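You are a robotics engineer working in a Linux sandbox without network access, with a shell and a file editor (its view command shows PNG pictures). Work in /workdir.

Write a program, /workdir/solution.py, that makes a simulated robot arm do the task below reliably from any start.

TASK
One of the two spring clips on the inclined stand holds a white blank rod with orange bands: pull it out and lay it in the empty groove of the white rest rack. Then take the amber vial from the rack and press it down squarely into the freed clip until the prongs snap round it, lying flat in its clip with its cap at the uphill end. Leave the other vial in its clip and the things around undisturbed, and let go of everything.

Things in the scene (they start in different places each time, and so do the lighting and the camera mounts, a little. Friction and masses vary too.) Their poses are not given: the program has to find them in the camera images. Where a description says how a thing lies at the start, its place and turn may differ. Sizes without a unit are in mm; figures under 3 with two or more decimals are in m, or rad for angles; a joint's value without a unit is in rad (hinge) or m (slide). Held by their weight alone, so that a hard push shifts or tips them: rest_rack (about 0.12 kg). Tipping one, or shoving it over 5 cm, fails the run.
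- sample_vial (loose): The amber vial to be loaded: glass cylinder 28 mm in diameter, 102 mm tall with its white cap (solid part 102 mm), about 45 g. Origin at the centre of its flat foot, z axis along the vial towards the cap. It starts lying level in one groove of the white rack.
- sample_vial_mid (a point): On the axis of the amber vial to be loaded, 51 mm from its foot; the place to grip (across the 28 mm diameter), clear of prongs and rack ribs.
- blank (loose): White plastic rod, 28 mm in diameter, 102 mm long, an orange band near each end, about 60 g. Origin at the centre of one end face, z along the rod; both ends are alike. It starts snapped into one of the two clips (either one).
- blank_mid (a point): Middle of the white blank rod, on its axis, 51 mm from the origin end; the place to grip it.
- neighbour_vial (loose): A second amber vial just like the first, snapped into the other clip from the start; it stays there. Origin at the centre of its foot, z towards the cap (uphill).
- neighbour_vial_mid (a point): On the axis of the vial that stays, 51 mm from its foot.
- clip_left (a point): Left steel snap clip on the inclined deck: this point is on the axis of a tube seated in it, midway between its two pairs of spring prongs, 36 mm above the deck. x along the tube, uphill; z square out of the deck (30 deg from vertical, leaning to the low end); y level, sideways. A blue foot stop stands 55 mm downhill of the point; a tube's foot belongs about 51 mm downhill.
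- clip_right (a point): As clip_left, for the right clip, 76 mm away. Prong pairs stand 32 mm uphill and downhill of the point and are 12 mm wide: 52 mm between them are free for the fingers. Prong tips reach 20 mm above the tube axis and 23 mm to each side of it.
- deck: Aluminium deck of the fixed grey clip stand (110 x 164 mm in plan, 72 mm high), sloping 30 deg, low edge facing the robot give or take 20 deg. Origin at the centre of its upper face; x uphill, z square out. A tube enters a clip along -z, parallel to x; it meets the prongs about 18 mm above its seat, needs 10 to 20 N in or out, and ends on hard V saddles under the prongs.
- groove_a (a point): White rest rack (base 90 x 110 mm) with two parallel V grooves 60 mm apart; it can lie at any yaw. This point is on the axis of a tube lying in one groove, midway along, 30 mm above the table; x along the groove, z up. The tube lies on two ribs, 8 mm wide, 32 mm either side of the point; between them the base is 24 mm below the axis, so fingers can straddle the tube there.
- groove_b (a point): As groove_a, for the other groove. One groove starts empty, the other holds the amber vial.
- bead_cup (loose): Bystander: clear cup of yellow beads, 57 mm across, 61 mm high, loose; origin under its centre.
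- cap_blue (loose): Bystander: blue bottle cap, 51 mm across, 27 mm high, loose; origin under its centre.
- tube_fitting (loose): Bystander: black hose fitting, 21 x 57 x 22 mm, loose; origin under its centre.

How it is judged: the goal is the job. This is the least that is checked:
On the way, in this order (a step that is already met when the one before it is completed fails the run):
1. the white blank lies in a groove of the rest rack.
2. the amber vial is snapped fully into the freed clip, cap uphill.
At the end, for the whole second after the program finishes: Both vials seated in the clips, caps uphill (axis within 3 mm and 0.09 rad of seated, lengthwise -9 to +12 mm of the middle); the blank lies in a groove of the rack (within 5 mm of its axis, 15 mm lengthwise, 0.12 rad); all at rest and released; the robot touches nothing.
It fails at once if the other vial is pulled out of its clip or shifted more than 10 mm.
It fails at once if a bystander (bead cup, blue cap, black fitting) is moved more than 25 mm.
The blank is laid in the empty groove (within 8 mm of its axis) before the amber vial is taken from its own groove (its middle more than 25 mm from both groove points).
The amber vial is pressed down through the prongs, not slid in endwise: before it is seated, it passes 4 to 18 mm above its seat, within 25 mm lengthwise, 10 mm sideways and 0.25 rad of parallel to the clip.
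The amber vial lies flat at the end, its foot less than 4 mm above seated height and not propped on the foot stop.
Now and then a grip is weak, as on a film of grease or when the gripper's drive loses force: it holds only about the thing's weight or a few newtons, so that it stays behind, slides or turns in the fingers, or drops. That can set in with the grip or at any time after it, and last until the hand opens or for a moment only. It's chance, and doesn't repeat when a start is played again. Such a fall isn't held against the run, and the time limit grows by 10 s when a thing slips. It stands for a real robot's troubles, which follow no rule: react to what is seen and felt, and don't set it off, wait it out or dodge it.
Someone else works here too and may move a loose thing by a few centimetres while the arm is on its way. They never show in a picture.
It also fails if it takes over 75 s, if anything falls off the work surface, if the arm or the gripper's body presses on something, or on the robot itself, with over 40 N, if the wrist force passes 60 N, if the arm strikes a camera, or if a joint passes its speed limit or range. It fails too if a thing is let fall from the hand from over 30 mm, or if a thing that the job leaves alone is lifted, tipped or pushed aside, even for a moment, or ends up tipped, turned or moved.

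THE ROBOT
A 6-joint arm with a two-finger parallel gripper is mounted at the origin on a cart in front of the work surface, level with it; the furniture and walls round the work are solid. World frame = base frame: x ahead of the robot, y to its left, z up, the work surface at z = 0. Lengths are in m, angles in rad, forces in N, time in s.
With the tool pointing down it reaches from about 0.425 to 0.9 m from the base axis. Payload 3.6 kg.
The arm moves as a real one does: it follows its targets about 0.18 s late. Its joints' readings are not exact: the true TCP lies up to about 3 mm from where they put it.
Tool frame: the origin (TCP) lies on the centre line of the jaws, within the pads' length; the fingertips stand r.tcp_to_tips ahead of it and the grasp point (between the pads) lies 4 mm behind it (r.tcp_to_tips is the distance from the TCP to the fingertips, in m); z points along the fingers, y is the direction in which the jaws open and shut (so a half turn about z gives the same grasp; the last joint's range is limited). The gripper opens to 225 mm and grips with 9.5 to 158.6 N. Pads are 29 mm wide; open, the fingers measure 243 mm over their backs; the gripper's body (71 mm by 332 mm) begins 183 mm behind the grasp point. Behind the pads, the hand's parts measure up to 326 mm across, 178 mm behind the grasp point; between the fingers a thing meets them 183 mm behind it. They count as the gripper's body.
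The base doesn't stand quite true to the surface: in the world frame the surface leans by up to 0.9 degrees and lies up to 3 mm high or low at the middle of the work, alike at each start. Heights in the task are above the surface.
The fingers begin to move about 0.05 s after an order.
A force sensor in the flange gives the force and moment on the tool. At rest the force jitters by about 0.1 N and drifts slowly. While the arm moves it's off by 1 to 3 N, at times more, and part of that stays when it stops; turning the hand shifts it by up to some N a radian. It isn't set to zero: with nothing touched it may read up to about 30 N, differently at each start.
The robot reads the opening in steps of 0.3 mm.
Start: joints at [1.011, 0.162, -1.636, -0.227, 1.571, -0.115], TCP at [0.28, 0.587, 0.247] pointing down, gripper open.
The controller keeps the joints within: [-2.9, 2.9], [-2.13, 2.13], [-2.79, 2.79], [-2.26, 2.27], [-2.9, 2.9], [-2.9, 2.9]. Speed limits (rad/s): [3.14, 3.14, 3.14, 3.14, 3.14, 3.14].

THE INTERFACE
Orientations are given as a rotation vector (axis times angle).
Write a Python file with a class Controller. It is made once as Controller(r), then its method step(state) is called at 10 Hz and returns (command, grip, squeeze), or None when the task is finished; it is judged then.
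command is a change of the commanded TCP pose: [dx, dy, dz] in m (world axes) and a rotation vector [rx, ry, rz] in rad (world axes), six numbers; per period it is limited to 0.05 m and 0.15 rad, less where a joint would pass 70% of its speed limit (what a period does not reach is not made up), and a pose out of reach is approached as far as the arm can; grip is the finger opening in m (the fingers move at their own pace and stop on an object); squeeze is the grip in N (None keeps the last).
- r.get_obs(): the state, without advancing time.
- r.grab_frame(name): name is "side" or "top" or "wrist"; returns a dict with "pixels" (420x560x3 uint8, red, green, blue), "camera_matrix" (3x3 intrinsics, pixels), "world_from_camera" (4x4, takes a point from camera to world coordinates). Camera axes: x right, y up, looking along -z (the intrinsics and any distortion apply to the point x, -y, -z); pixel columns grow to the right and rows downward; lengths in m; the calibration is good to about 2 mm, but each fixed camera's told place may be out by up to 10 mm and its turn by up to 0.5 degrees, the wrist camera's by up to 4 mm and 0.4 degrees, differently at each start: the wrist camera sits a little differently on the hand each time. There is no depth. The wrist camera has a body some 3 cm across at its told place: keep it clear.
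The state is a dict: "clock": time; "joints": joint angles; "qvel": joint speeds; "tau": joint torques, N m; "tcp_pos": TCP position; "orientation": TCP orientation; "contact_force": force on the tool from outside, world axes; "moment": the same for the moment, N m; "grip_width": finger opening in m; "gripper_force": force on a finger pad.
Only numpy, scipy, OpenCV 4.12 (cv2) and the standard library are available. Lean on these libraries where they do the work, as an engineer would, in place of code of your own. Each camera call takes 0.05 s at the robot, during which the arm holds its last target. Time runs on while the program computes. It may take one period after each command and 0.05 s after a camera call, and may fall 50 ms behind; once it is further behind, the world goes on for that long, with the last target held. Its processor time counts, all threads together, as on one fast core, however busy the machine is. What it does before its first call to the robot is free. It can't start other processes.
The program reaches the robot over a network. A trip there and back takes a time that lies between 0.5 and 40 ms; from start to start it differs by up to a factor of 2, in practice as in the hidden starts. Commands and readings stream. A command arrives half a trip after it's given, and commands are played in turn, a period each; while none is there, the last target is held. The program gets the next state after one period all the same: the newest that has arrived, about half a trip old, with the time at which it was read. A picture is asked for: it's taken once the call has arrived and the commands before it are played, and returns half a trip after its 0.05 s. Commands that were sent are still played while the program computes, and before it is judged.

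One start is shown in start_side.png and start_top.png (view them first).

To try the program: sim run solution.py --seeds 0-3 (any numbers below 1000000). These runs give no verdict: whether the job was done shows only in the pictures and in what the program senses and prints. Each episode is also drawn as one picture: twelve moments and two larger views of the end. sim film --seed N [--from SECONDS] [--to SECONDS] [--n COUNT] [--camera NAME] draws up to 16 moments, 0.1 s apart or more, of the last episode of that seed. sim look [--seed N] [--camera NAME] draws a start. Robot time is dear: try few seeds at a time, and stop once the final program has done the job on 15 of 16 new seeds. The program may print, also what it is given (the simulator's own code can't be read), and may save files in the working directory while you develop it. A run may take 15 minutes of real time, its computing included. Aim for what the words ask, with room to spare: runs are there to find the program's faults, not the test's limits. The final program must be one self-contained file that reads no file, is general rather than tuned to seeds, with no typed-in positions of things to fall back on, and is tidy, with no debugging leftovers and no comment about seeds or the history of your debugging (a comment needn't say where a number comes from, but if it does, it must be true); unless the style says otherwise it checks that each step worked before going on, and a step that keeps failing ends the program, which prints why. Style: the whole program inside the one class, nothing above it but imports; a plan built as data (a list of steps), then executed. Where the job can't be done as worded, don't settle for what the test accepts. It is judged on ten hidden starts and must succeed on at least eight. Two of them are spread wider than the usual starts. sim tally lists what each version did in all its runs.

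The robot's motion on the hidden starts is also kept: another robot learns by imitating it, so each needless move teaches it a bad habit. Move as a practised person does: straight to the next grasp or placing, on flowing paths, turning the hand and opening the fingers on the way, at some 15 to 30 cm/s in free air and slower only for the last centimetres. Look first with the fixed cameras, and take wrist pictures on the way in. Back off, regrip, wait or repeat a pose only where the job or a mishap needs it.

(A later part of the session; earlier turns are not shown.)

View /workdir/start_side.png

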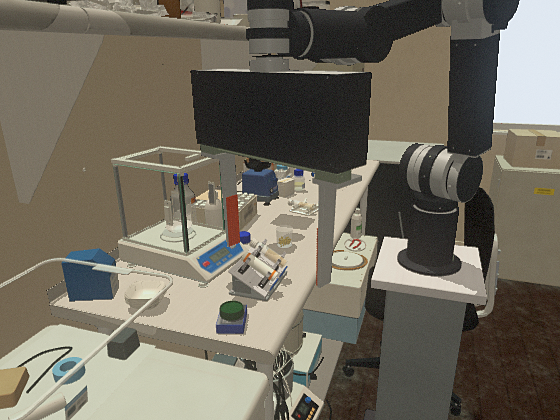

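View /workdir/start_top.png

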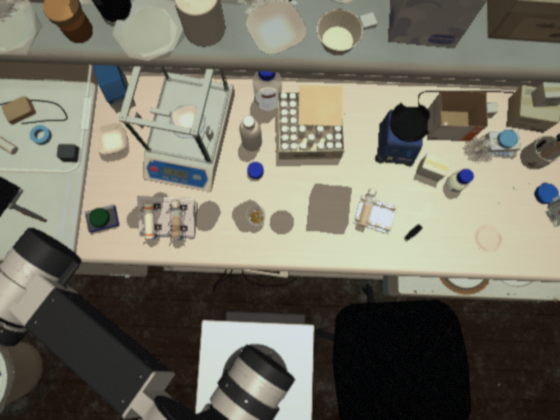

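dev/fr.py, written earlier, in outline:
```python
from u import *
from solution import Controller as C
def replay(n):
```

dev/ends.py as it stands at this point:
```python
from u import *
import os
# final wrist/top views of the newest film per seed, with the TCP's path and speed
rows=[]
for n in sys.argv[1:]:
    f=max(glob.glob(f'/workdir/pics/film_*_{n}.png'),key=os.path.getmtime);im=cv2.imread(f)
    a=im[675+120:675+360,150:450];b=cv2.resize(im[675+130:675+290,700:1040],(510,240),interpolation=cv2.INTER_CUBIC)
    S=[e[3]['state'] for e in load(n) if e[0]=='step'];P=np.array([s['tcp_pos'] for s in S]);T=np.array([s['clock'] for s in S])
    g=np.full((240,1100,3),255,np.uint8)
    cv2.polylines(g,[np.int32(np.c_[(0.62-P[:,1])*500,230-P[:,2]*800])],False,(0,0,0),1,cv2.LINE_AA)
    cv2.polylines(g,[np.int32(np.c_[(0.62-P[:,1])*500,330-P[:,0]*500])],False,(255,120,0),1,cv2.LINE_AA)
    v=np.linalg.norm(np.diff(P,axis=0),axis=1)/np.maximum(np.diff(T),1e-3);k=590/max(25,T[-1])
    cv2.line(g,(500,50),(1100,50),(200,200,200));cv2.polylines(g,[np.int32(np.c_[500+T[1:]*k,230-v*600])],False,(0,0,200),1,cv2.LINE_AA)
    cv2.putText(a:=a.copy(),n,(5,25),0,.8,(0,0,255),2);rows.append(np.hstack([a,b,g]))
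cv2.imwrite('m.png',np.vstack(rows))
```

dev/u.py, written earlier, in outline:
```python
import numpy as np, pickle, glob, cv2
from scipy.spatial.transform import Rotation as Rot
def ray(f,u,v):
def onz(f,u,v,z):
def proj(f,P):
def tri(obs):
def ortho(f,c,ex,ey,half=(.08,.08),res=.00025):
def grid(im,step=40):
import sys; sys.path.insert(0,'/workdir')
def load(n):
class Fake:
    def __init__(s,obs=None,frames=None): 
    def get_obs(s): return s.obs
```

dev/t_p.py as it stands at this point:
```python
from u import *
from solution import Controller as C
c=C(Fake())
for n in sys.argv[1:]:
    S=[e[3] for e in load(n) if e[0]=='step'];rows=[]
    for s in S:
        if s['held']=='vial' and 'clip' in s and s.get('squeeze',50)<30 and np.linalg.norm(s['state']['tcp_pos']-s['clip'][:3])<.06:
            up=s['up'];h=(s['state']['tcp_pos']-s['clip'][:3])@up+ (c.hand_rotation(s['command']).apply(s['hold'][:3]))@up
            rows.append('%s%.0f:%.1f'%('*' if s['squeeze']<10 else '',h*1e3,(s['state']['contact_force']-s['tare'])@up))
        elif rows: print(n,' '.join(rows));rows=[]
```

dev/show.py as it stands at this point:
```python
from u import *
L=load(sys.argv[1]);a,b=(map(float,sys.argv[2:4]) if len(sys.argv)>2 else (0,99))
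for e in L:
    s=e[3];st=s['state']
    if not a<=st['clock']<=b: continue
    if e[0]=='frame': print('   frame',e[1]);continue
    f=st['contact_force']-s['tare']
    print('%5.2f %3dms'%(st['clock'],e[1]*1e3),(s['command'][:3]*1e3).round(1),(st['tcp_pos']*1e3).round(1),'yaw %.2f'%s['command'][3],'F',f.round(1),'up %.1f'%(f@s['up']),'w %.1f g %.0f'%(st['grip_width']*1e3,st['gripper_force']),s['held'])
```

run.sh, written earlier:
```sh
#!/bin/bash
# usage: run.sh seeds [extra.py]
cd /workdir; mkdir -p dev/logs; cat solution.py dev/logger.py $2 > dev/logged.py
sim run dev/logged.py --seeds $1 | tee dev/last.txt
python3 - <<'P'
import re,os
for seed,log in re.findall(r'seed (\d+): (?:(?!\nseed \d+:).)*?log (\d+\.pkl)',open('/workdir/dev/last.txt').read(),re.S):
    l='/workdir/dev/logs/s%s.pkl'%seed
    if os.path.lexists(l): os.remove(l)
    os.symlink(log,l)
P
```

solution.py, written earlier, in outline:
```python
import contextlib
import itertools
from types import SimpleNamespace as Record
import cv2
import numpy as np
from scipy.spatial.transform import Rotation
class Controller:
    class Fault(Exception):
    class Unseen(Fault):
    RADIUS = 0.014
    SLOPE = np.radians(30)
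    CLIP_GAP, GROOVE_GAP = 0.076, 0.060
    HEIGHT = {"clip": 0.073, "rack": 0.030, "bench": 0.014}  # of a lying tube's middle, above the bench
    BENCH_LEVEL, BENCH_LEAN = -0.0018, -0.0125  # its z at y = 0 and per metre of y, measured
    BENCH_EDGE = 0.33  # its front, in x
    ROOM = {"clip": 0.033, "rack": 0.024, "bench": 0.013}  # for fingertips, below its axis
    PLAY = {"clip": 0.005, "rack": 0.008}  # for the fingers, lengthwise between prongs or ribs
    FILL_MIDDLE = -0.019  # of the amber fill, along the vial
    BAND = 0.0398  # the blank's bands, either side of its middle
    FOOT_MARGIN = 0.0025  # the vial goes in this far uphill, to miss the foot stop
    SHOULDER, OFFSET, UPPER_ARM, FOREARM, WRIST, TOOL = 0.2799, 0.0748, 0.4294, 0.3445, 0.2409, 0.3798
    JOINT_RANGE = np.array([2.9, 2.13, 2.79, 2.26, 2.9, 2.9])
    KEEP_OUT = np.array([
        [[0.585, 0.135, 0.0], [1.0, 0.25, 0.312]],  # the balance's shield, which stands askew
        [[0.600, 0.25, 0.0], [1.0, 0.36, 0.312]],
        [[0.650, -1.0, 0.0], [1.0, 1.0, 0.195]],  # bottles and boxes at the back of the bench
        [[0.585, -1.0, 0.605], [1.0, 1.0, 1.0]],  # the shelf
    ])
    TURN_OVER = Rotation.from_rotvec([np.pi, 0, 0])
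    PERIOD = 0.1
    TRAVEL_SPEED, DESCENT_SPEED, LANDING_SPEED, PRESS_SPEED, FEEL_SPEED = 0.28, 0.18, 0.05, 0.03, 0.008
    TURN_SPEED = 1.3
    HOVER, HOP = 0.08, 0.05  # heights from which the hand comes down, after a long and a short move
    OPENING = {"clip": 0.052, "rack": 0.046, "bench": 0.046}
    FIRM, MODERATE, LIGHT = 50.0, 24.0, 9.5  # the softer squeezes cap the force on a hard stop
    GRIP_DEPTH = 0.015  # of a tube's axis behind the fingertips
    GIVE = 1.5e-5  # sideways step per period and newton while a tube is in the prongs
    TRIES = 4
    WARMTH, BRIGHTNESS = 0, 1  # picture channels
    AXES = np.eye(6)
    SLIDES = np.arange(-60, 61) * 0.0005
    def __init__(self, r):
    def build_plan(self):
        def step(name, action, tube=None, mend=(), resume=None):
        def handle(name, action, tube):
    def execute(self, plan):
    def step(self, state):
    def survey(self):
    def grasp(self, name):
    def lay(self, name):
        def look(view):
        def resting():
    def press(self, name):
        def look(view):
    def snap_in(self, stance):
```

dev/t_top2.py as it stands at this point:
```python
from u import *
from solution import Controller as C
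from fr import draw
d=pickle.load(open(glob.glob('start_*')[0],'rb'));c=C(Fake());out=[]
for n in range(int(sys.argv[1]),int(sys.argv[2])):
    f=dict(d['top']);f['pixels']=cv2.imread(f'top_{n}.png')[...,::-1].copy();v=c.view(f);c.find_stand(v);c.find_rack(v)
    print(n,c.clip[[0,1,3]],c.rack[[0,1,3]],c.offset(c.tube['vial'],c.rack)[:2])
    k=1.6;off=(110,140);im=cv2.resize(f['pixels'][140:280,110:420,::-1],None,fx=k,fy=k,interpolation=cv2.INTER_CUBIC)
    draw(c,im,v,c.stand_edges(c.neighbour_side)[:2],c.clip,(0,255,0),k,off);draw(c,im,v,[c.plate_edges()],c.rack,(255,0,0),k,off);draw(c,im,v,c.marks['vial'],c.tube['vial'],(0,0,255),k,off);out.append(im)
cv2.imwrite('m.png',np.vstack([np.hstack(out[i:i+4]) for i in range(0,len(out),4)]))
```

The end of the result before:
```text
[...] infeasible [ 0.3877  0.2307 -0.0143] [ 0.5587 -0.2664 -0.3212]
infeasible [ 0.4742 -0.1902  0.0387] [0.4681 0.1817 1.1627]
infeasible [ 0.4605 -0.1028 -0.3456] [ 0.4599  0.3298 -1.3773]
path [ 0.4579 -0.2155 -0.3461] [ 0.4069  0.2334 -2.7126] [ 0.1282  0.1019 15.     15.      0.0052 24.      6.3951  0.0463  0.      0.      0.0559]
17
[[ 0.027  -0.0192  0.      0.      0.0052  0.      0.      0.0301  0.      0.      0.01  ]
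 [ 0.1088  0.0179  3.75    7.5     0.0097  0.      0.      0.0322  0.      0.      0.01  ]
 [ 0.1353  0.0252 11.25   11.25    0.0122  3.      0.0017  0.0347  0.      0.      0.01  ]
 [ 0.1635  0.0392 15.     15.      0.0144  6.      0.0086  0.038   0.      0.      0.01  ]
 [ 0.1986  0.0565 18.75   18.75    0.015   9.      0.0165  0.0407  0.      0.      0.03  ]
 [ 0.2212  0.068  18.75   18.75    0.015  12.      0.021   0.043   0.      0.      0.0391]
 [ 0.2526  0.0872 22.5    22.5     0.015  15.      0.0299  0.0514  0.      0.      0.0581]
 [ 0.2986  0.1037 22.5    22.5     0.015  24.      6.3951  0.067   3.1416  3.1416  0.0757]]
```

```bash
cd /workdir/dev; cat > t_v.py <<'E'
from fr import *
d=pickle.load(open(glob.glob('start_*')[0],'rb'));ims=[]
for n in sys.argv[1:]:
    c=C(Fake());f=dict(d['top']);f['pixels']=cv2.imread(f'top_{n}.png')[...,::-1].copy();v=c.view(f);c.find_stand(v);c.find_rack(v)
    k=2.6;off=(70,60);im=cv2.resize(f['pixels'][60:310,70:450,::-1],None,fx=k,fy=k,interpolation=cv2.INTER_CUBIC)
    draw(c,im,v,c.stand_edges(c.neighbour_side),c.clip,(0,255,0),k,off);draw(c,im,v,[c.plate_edges()],c.rack,(255,0,0),k,off);draw(c,im,v,c.marks['vial'],c.tube['vial'],(0,0,255),k,off)
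    for lo,hi in c.KEEP_OUT[:2]:
        P=np.array([[lo[0],lo[1],hi[2]],[.8,lo[1],hi[2]],[.8,hi[1],hi[2]],[lo[0],hi[1],hi[2]]]);cv2.polylines(im,[np.int32((c.project(v,P)-off)*k)],True,(255,0,255),1)
    cv2.putText(im,n,(5,25),0,.8,(0,0,255),2);ims.append(im)
while len(ims)%2: ims.append(ims[0]*0)
cv2.imwrite('m.png',np.vstack([np.hstack(ims[i:i+2]) for i in range(0,len(ims),2)]))
E
python3 t_v.py 40 53 32 18
```

View /workdir/dev/m.png

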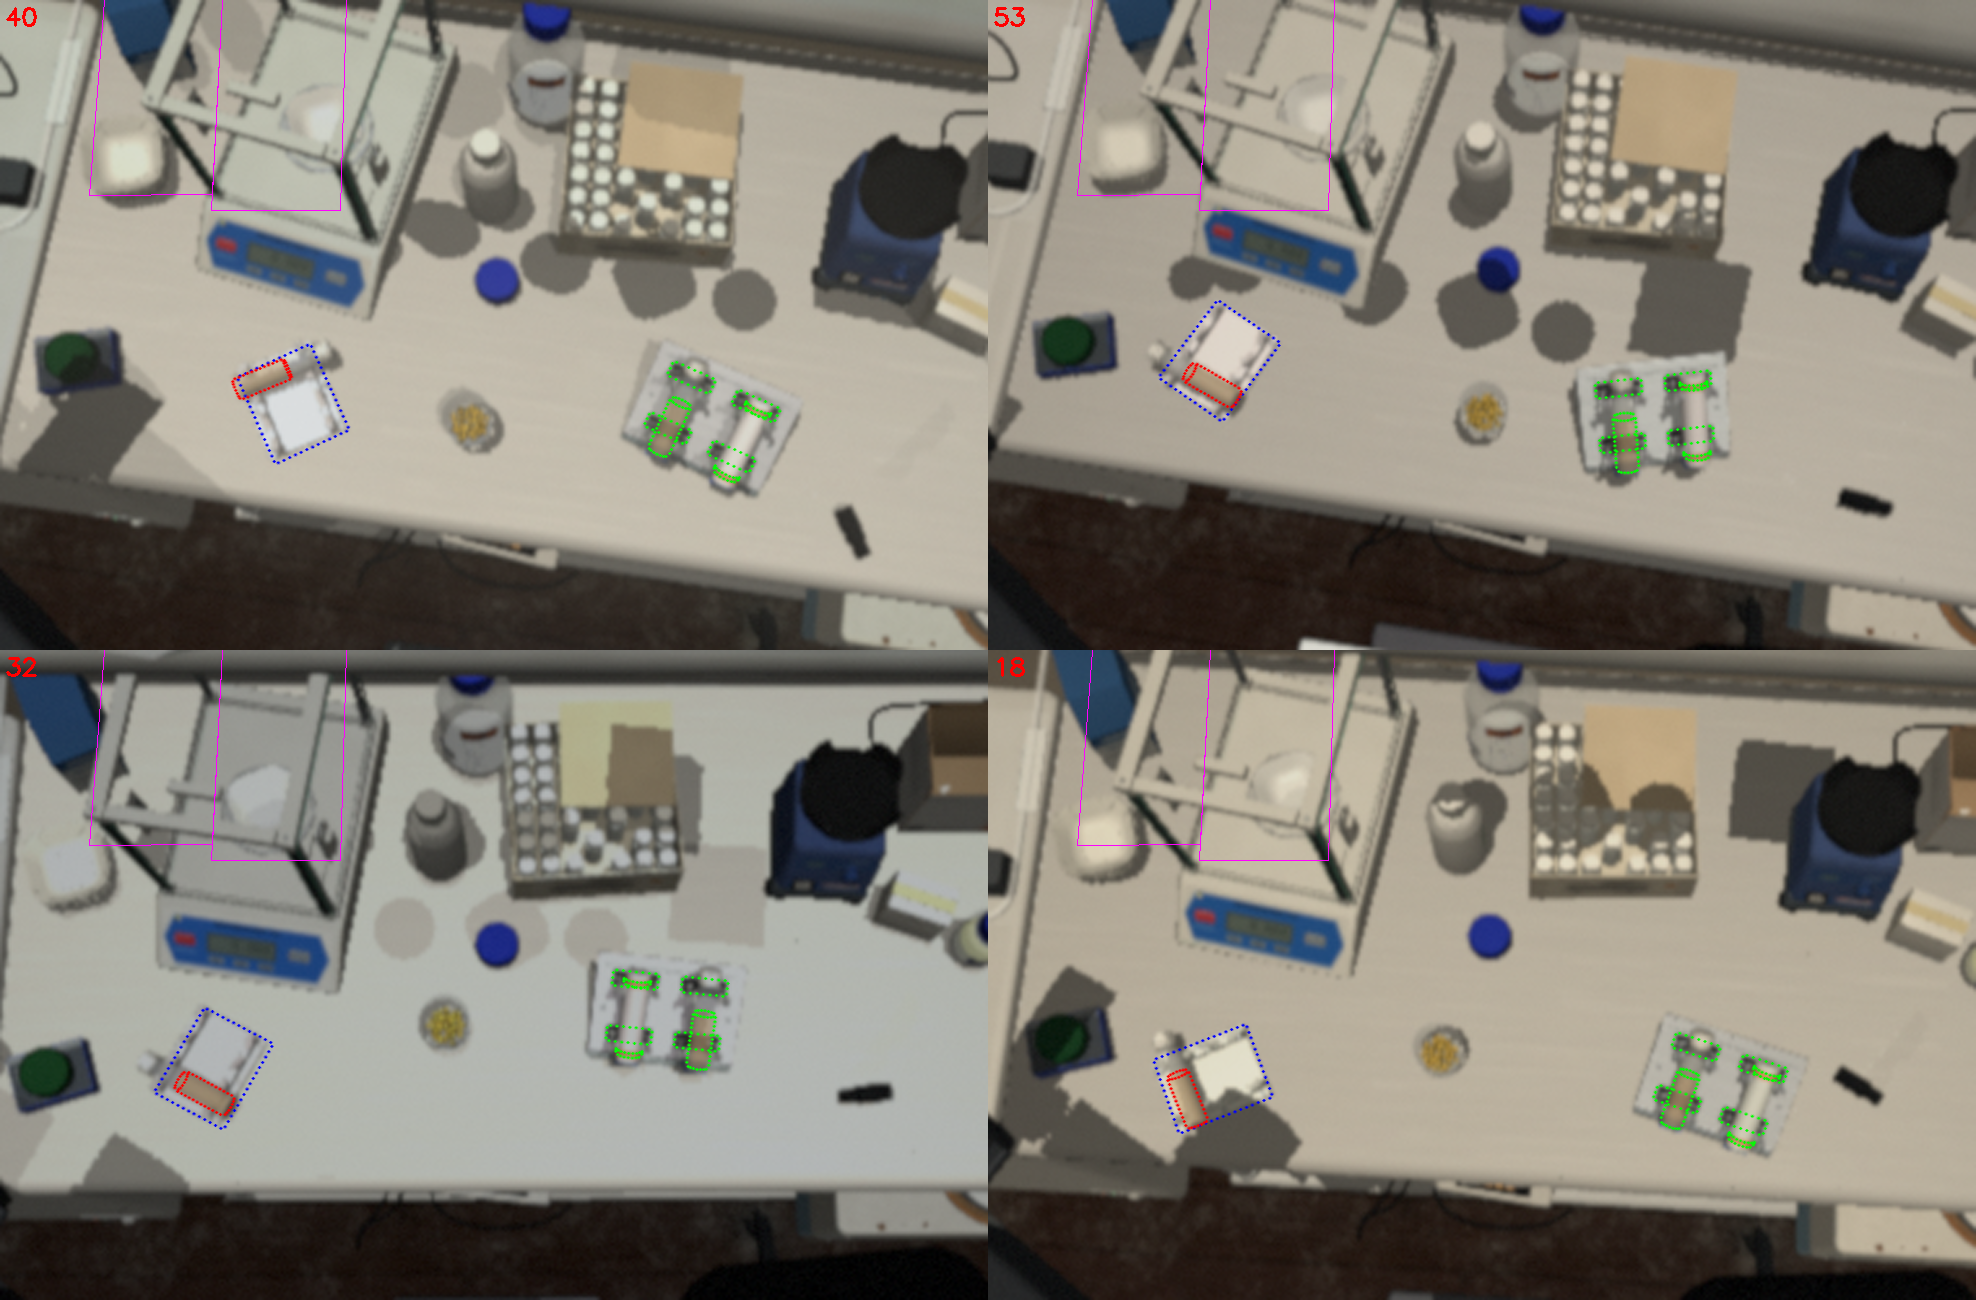

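```bash
cd /workdir; dev/run.sh 40,53,28,37
```

```text
seed 40: ran (20.77 s, 0.87 s of it while the program computed)
  peaks (forces smoothed over 0.04 s; joint_speed as a share of its limit): {'wrist_N': 18.16, 'joint_speed': 0.4}
  printed:
    log 1799223668998.pkl
    Done: the blank lies in the rack and the vial is seated in the clip.
seed 53: ran (20.78 s, 0.7 s of it while the program computed)
  peaks (forces smoothed over 0.04 s; joint_speed as a share of its limit): {'wrist_N': 23.33, 'joint_speed': 0.52}
  printed:
    log 1799223669038.pkl
    Done: the blank lies in the rack and the vial is seated in the clip.
seed 28: ran (20.98 s, 0.42 s of it while the program computed)
  peaks (forces smoothed over 0.04 s; joint_speed as a share of its limit): {'wrist_N': 18.55, 'joint_speed': 0.46}
  printed:
    log 1799223669042.pkl
    Done: the blank lies in the rack and the vial is seated in the clip.
seed 37: ran (22.63 s, 0.16 s of it while the program computed)
  peaks (forces smoothed over 0.04 s; joint_speed as a share of its limit): {'wrist_N': 16.48, 'joint_speed': 0.31}
  printed:
    log 1799223669033.pkl
    Done: the blank lies in the rack and the vial is seated in the clip.
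seed 28 drawn, picture: /workdir/pics/film_29_28.png
seed 37 drawn, picture: /workdir/pics/film_29_37.png
seed 40 drawn, picture: /workdir/pics/film_29_40.png
seed 53 drawn, picture: /workdir/pics/film_29_53.png
4 run
```

```bash
cd /workdir/dev; python3 ends.py 40 53 28 37; cat > t_c.py <<'E'
from u import *
from solution import Controller as C
c=C(Fake())
for n in sys.argv[1:]:
    S=[e[3] for e in load(n) if e[0]=='step'];P=np.array([s['state']['tcp_pos'] for s in S]);R=Rot.from_rotvec([s['state']['orientation'] for s in S])*C.TURN_OVER
    J=np.array([s['state']['joints'] for s in S]);cpu=[e[1] for e in load(n) if e[0]=='step']
    print(n,'clip',S[-1]['clip'][[0,1,3]],'rack',S[-1]['rack'][[0,1,3]],'hold',S[-1]['hold'][[0,2,3,4]],'clear %.3f slack %.2f'%(c.clearance(P,R).min(),c.slack(J).min()),'cpu',np.sort(cpu)[-4:].round(2))
E
python3 t_c.py 40 53 28 37 15 16; python3 t_p.py 40 53 28 37
```

View /workdir/dev/m.png

```text
40 clip [ 0.4334 -0.2647 -0.2718] rack [0.4225 0.2337 5.2679] hold [0.0033 0.002  0.     0.1963] clear 0.001 slack 0.05 cpu [0.07 0.1  0.37 2.04]
53 clip [ 0.445  -0.225   0.2868] rack [0.44   0.3095 1.2155] hold [0.0027 0.004  0.     0.2618] clear 0.024 slack 0.10 cpu [0.05 0.05 0.09 1.97]
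28 clip [ 0.424   0.2925 -0.2895] rack [ 0.5037 -0.2036  2.8194] hold [-0.0035  0.0063  3.1416  0.1963] clear 0.044 slack 0.14 cpu [0.05 0.09 0.1  0.95]
37 clip [ 0.4568 -0.287   0.1365] rack [0.4032 0.317  3.5419] hold [-0.0038  0.0063  3.1416  0.1309] clear 0.077 slack 0.13 cpu [0.05 0.08 0.19 0.93]
15 clip [ 0.4119  0.239  -0.284 ] rack [ 0.5347 -0.187   5.3322] hold [0.003  0.0042 0.     0.2618] clear 0.012 slack 0.12 cpu [0.15 0.17 0.22 1.49]
16 clip [ 0.4586 -0.3294 -0.0872] rack [0.4334 0.3121 2.2264] hold [0.0027 0.0061 0.     0.1963] clear -0.002 slack 0.15 cpu [0.19 0.23 0.36 2.24]
40 17:6.9 14:7.4 11:6.0 *8:1.9 *5:-1.7 *3:-3.8 *2:-4.3 *2:-4.1 *1:-3.8 *1:-3.7 *1:-3.0 *0:1.7 *-0:17.7
53 20:5.1 17:6.6 14:5.1 *11:1.8 *8:-2.5 *5:-4.0 *3:-5.0 *2:-3.1 *2:2.0 *2:6.9
28 14:7.9 11:7.0 *8:3.9 *6:0.1 *3:-1.9 *2:-3.2 *2:-3.2 *1:-3.2 *1:-3.5 *1:-3.4 *-0:-3.4 *-1:-3.3 *-2:-2.9 *-2:12.5
37 17:5.0 14:6.9 11:5.3 *8:2.9 *6:-0.6 *3:-2.7 *2:-3.6 *2:-4.3 *1:-4.4 *1:-4.6 *0:-4.7 *-0:-4.2 *-1:-4.1 *-2:-3.4 *-2:13.0
```

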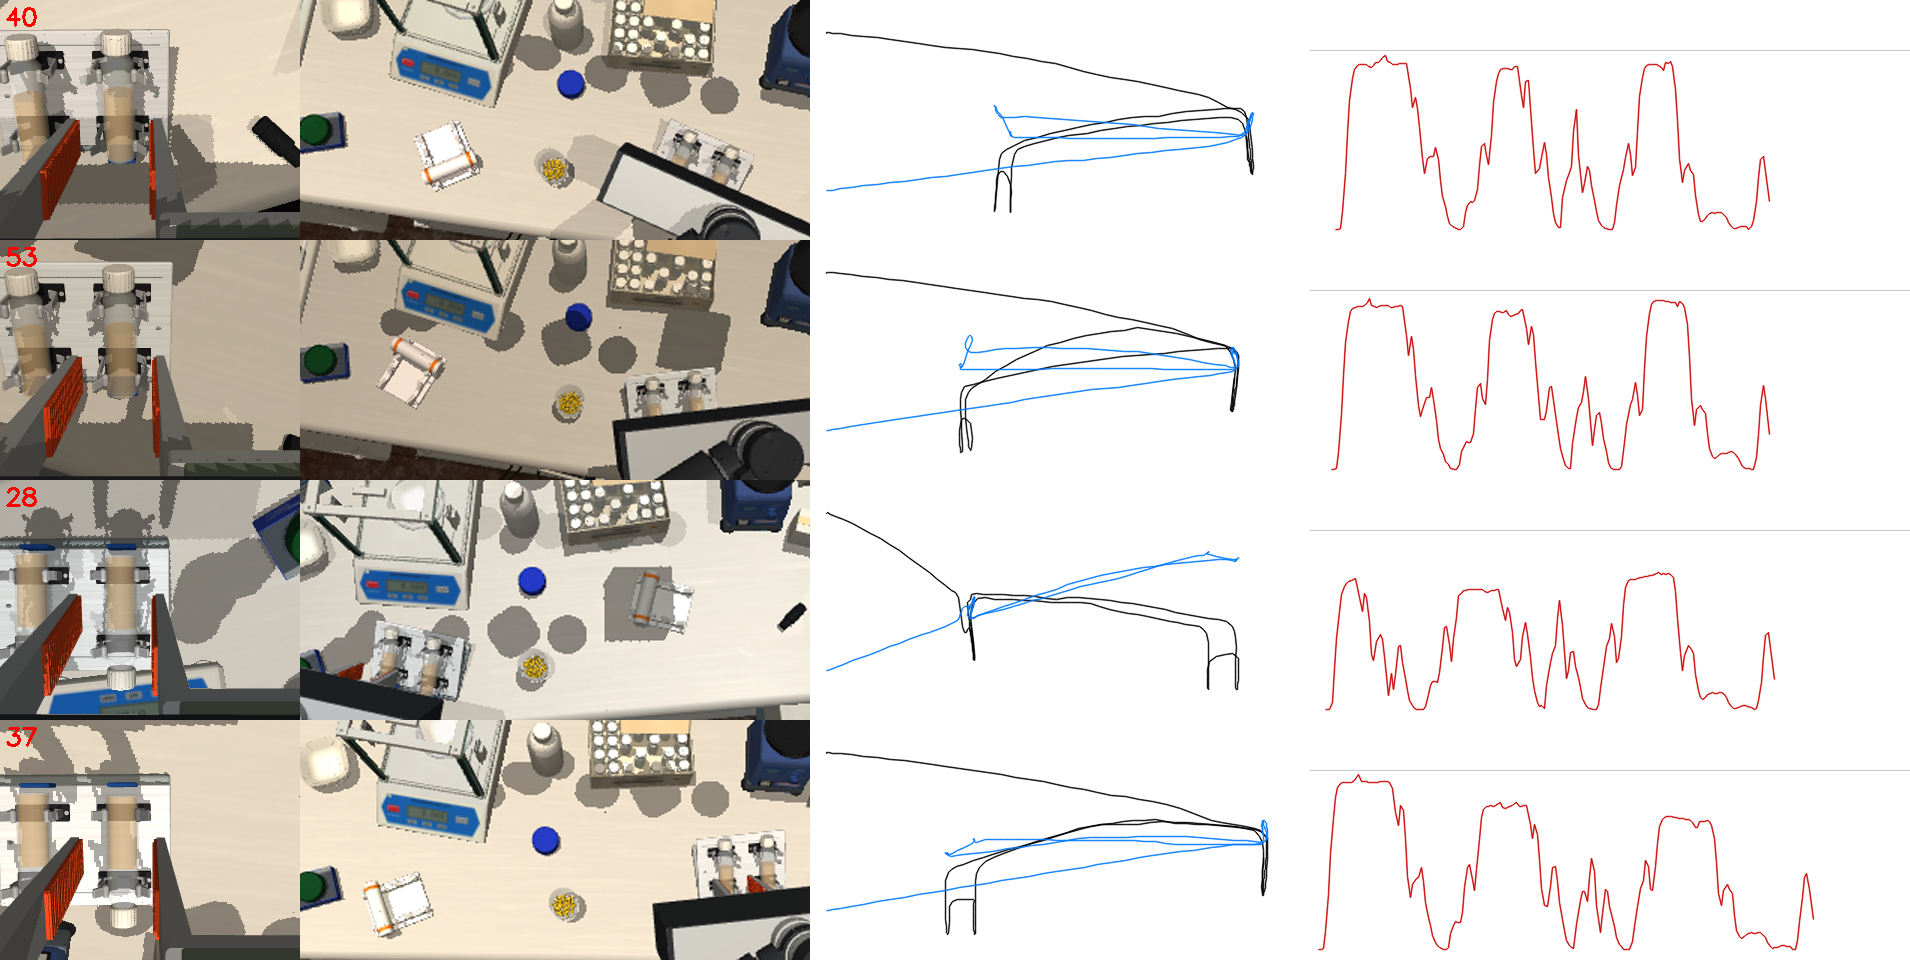

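```bash
cd /workdir/dev; python3 fr.py 28; python3 show.py 28 0 6 | cut -c1-120
```

View /workdir/dev/m.png

```text
1.94 clip [ 0.4203  0.3059  0.0674 -0.2793] rack [ 0.5058 -0.1923  0.0306  2.81  ] vial [ 0.4989 -0.2217  0.031   2.81  ] blank [ 0.4203  0.3059  0.0674 -0.2793]
2.81 clip [ 0.4241  0.2923  0.069  -0.2856] rack [ 0.5096 -0.206   0.0306  2.81  ] vial [ 0.5027 -0.2353  0.031   2.81  ] blank [ 0.4241  0.2923  0.069  -0.2856]
3.17 clip [ 0.4239  0.2921  0.0699 -0.2895] rack [ 0.5094 -0.2061  0.0306  2.81  ] vial [ 0.5024 -0.2355  0.031   2.81  ] blank [ 0.4239  0.2921  0.0699 -0.2895]
4.53 clip [ 0.424   0.2925  0.0699 -0.2895] rack [ 0.5094 -0.2061  0.0306  2.81  ] vial [ 0.5024 -0.2355  0.031   2.81  ] blank [ 0.4239  0.2921  0.0699 -0.2895]
8.00 clip [ 0.424   0.2925  0.0699 -0.2895] rack [ 0.505  -0.205   0.031   2.8444] vial [ 0.4991 -0.2345  0.031   2.8444] blank [ 0.4239  0.2921  0.0699 -0.2895]
8.77 clip [ 0.424   0.2925  0.0699 -0.2895] rack [ 0.5041 -0.2052  0.031   2.835 ] vial [ 0.4979 -0.2347  0.031   2.835 ] blank [ 0.4239  0.2921  0.0699 -0.2895]
10.03 clip [ 0.424   0.2925  0.0699 -0.2895] rack [ 0.5047 -0.2041  0.0313  2.8288] vial [ 0.4983 -0.2336  0.0313  2.8288] blank [ 0.5138 -0.1757  0.031   2.8288]
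10.69 clip [ 0.424   0.2925  0.0699 -0.2895] rack [ 0.5037 -0.2036  0.0313  2.8194] vial [ 0.497  -0.233   0.0313  2.8194] blank [ 0.5138 -0.1757  0.031   2.8288]
11.86 clip [ 0.424   0.2925  0.0699 -0.2895] rack [ 0.5037 -0.2036  0.0313  2.8194] vial [ 0.497  -0.233   0.0313  2.8194] blank [ 0.5138 -0.1757  0.031   2.8288]
12.43 clip [ 0.424   0.2925  0.0699 -0.2895] rack [ 0.5037 -0.2036  0.0313  2.8194] vial [ 0.497  -0.233   0.0313  2.8194] blank [ 0.5138 -0.1757  0.031   2.8288]
15.88 clip [ 0.424   0.2925  0.0699 -0.2895] rack [ 0.5037 -0.2036  0.0313  2.8194] vial [ 0.497  -0.233   0.0313  2.8194] blank [ 0.5138 -0.1757  0.031   2.8288]
18.55 clip [ 0.424   0.2925  0.0699 -0.2895] rack [ 0.5037 -0.2036  0.0313  2.8194] vial [ 0.426   0.2919  0.0712 -0.2895] blank [ 0.5138 -0.1757  0.031   2.8288]
19.52 clip [ 0.424   0.2925  0.0699 -0.2895] rack [ 0.5037 -0.2036  0.0313  2.8194] vial [ 0.4256  0.2918  0.071  -0.2895] blank [ 0.5138 -0.1757  0.031   2.8288]
   frame wrist
   frame top
 0.00 948ms [279.5 586.5 246. ] [279.5 586.5 246. ] yaw 1.13 F [-12.4   6.9  20.5] up 20.5 w 224.9 g 0 None
 0.64  43ms [279.9 585.5 245.7] [279.5 586.5 246. ] yaw 1.13 F [-12.4   6.9  20.7] up 20.7 w 224.9 g 0 None
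 0.74   0ms [281.5 581.1 244.5] [279.5 586.5 246. ] yaw 1.16 F [-12.6   7.1  20.8] up 20.8 w 222.7 g 0 None
 0.84   0ms [285.  571.5 241.9] [279.5 586.5 246.1] yaw 1.22 F [-11.8   7.7  20.1] up 20.1 w 211.4 g 0 None
 0.94   0ms [290.4 556.8 237.7] [279.6 585.4 246.6] yaw 1.32 F [-12.3   8.6  21.8] up 21.8 w 198.1 g 0 None
 1.04   0ms [297.  538.6 232.5] [281.9 579.1 244.9] yaw 1.44 F [-12.    9.2  21.7] up 21.7 w 184.5 g 0 None
 1.14   0ms [303.9 519.5 226.7] [285.9 568.2 241.9] yaw 1.56 F [-11.8   8.2  22.6] up 22.6 w 171.2 g 0 None
 1.24   0ms [310.9 500.3 220.5] [291.5 553.4 237.7] yaw 1.68 F [-12.1   9.2  22.8] up 22.8 w 157.6 g 0 None
 1.34   0ms [317.9 481.2 214. ] [298.1 536.  232.7] yaw 1.81 F [-12.6   7.1  21. ] up 21.0 w 144.0 g 0 None
 1.44   0ms [324.9 462.  206.9] [305.  517.5 226.9] yaw 1.93 F [-13.8   7.5  19.4] up 19.4 w 130.7 g 0 None
 1.54   0ms [331.8 442.8 199.4] [312.  498.6 220.7] yaw 2.06 F [-15.6   8.6  22.9] up 22.9 w 117.2 g 0 None
 1.64   0ms [338.8 423.7 191.4] [319.1 479.6 214. ] yaw 2.18 F [-13.8   9.   21.6] up 21.6 w 103.6 g 0 None
 1.74   0ms [345.8 404.5 182.8] [326.2 460.5 206.8] yaw 2.30 F [-13.5   8.8  19.1] up 19.1 w 90.0 g 0 None
 1.84   0ms [352.8 385.4 173.9] [333.3 441.5 199.1] yaw 2.43 F [-12.1   7.3  21.8] up 21.8 w 76.7 g 0 None
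   frame wrist
 1.94   7ms [359.7 366.2 164.6] [340.4 422.4 190.9] yaw 2.55 F [-11.7   7.4  21.8] up 21.8 w 63.2 g 0 None
 2.11  47ms [366.3 348.1 155.6] [350.  395.3 178.5] yaw 2.67 F [-13.2  10.2  22.1] up 22.1 w 52.4 g 0 None
 2.21   0ms [371.7 333.3 148.1] [355.5 381.3 171.9] yaw 2.77 F [-14.5   8.   22.9] up 22.9 w 52.1 g 0 None
 2.31   0ms [375.2 323.7 143.2] [361.8 364.8 163.6] yaw 2.83 F [-12.9   9.2  21.5] up 21.5 w 52.1 g 0 None
 2.41   0ms [377.9 319.  138.9] [367.5 348.9 155.5] yaw 2.86 F [-11.7   9.1  19.2] up 23.6 w 52.1 g 0 None
 2.51   0ms [382.3 316.8 131.1] [372.1 336.2 149.5] yaw 2.86 F [-14.1   7.3  19. ] up 24.3 w 52.1 g 0 None
 2.61   0ms [389.3 314.8 118.5] [376.2 328.4 146.6] yaw 2.86 F [-13.9   8.3  22.7] up 27.5 w 52.1 g 0 None
 2.71   0ms [397.4 312.5 103.9] [380.5 323.9 141.2] yaw 2.86 F [-15.2   9.   23. ] up 28.5 w 52.1 g 0 None
   frame wrist
 2.81  13ms [405.5 310.2  89.3] [386.3 321.  131.9] yaw 2.86 F [-13.8   9.1  22.8] up 27.6 w 52.1 g 0 None
 2.98  42ms [408.  307.9  85.9] [396.7 316.5 114.1] yaw 2.86 F [-0.2  0.6 -1.4] up -1.0 w 52.1 g 0 None
 3.08   0ms [404.6 304.3  95.3] [403.  314.3 104.4] yaw 2.86 F [ 0.9  0.2 -2.1] up -2.2 w 52.1 g 0 None
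   frame wrist
 3.17   8ms [400.5 300.8 105.9] [407.2 311.5  97.1] yaw 2.86 F [ 2.9  0.7 -3.9] up -4.7 w 52.1 g 0 None
 3.33  33ms [402.7 298.6 103.2] [407.1 307.7  96.8] yaw 2.86 F [0.2 0.2 0.9] up 0.7 w 52.1 g 0 None
 3.43   0ms [409.4 296.5  91.2] [404.1 304.1 100.7] yaw 2.85 F [-2.2 -0.4  1.4] up 2.2 w 52.1 g 0 None
 3.53   0ms [416.2 294.4  79.1] [403.8 301.5 102.9] yaw 2.85 F [1.5 2.  2.8] up 2.0 w 52.1 g 0 None
 3.63   0ms [420.7 293.1  71. ] [406.2 298.4  98.5] yaw 2.85 F [-2.4 -0.2  3. ] up 3.7 w 52.1 g 0 None
 3.73   0ms [423.2 292.3  66.5] [411.9 296.4  89.9] yaw 2.85 F [-0.8 -1.2  1.3] up 1.4 w 52.1 g 0 None
 3.83   0ms [424.6 291.9  63.9] [416.9 294.5  80.6] yaw 2.85 F [-0.8 -0.6  0.1] up 0.4 w 52.1 g 0 None
 3.93   0ms [425.1 291.8  63. ] [420.7 293.2  73.7] yaw 2.85 F [-0.8 -1.6  0.3] up 0.5 w 52.1 g 0 None
 4.03   0ms [425.1 291.8  63. ] [423.2 292.6  69.2] yaw 2.85 F [-1.2 -0.6  0.3] up 0.8 w 52.1 g 0 None
 4.13   0ms [425.1 291.8  63. ] [424.6 292.3  66.4] yaw 2.85 F [-1.  -0.9  1.3] up 1.5 w 52.1 g 0 None
 4.23   0ms [425.1 291.8  63. ] [425.  292.1  64.8] yaw 2.85 F [-1.7 -0.6  1.1] up 1.7 w 52.1 g 0 None
 4.33   0ms [425.1 291.8  63. ] [425.2 292.1  64.1] yaw 2.85 F [-1.  -1.4  1.4] up 1.5 w 49.9 g 0 None
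 4.43   0ms [425.1 291.8  63. ] [425.2 292.   63.8] yaw 2.85 F [-1.1 -1.1  1.6] up 1.7 w 38.5 g 0 None
   frame wrist
 4.53   6ms [424.8 291.9  63.6] [425.2 292.1  63.7] yaw 2.85 F [-2.2 -1.2  3.1] up 3.6 w 27.4 g 50 blank
 4.70  13ms [423.6 292.2  65.8] [425.2 292.1  63.6] yaw 2.85 F [-4.1 -1.8  5. ] up 6.0 w 27.4 g 50 blank
 4.80   0ms [421.5 292.8  69.5] [425.3 292.1  63.6] yaw 2.85 F [-4.1 -1.9  5. ] up 6.1 w 27.4 g 50 blank
 4.90   0ms [419.1 293.5  73.8] [424.9 291.9  63.9] yaw 2.85 F [ 3.7  4.  -2.8] up -3.6 w 27.4 g 50 blank
 5.00   0ms [416.8 294.4  78.2] [422.8 291.1  65.2] yaw 2.85 F [ 9.2  8.6 -8. ] up -10.2 w 27.4 g 50 blank
 5.10   0ms [414.8 295.2  81.9] [419.6 291.3  67.8] yaw 2.85 F [ 9.8 12.9 -6.6] up -8.6 w 27.4 g 50 blank
 5.20   1ms [412.5 295.9  86. ] [416.5 292.1  71.2] yaw 2.85 F [ 4.6 13.8 -1.9] up -1.9 w 27.4 g 50 blank
 5.30   0ms [408.2 297.2  93.8] [414.1 293.2  75.2] yaw 2.85 F [ 2.3 11.   3. ] up 3.0 w 27.4 g 50 blank
 5.40   0ms [401.3 299.2 106.2] [411.3 293.8  78.8] yaw 2.85 F [-0.5  4.4  3. ] up 3.4 w 27.4 g 50 blank
 5.50   0ms [393.4 301.5 120.6] [407.2 293.4  83.5] yaw 2.85 F [ 0.7 -2.3 -1.2] up -1.7 w 27.4 g 50 blank
 5.60  11ms [386.8 302.5 132.9] [402.1 294.8  92.4] yaw 2.85 F [-0.7 -1.2 -0.8] up -0.5 w 27.4 g 50 blank
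 5.70   0ms [384.1 299.3 140. ] [395.9 297.  104.4] yaw 2.82 F [-2.3 -0.2  0.6] up 1.6 w 27.4 g 50 blank
 5.80   0ms [385.8 289.9 141.9] [389.5 298.6 116.7] yaw 2.75 F [-1.9  0.9  0.1] up 1.1 w 27.4 g 50 blank
 5.90   0ms [390.1 275.  141.7] [385.  297.5 126.6] yaw 2.65 F [-0.3 -2.   1.5] up 1.2 w 27.4 g 50 blank
 6.00   1ms [395.4 256.7 141.4] [383.7 292.9 133.2] yaw 2.53 F [-4.3 -1.   0.4] up 2.3 w 27.4 g 50 blank
```

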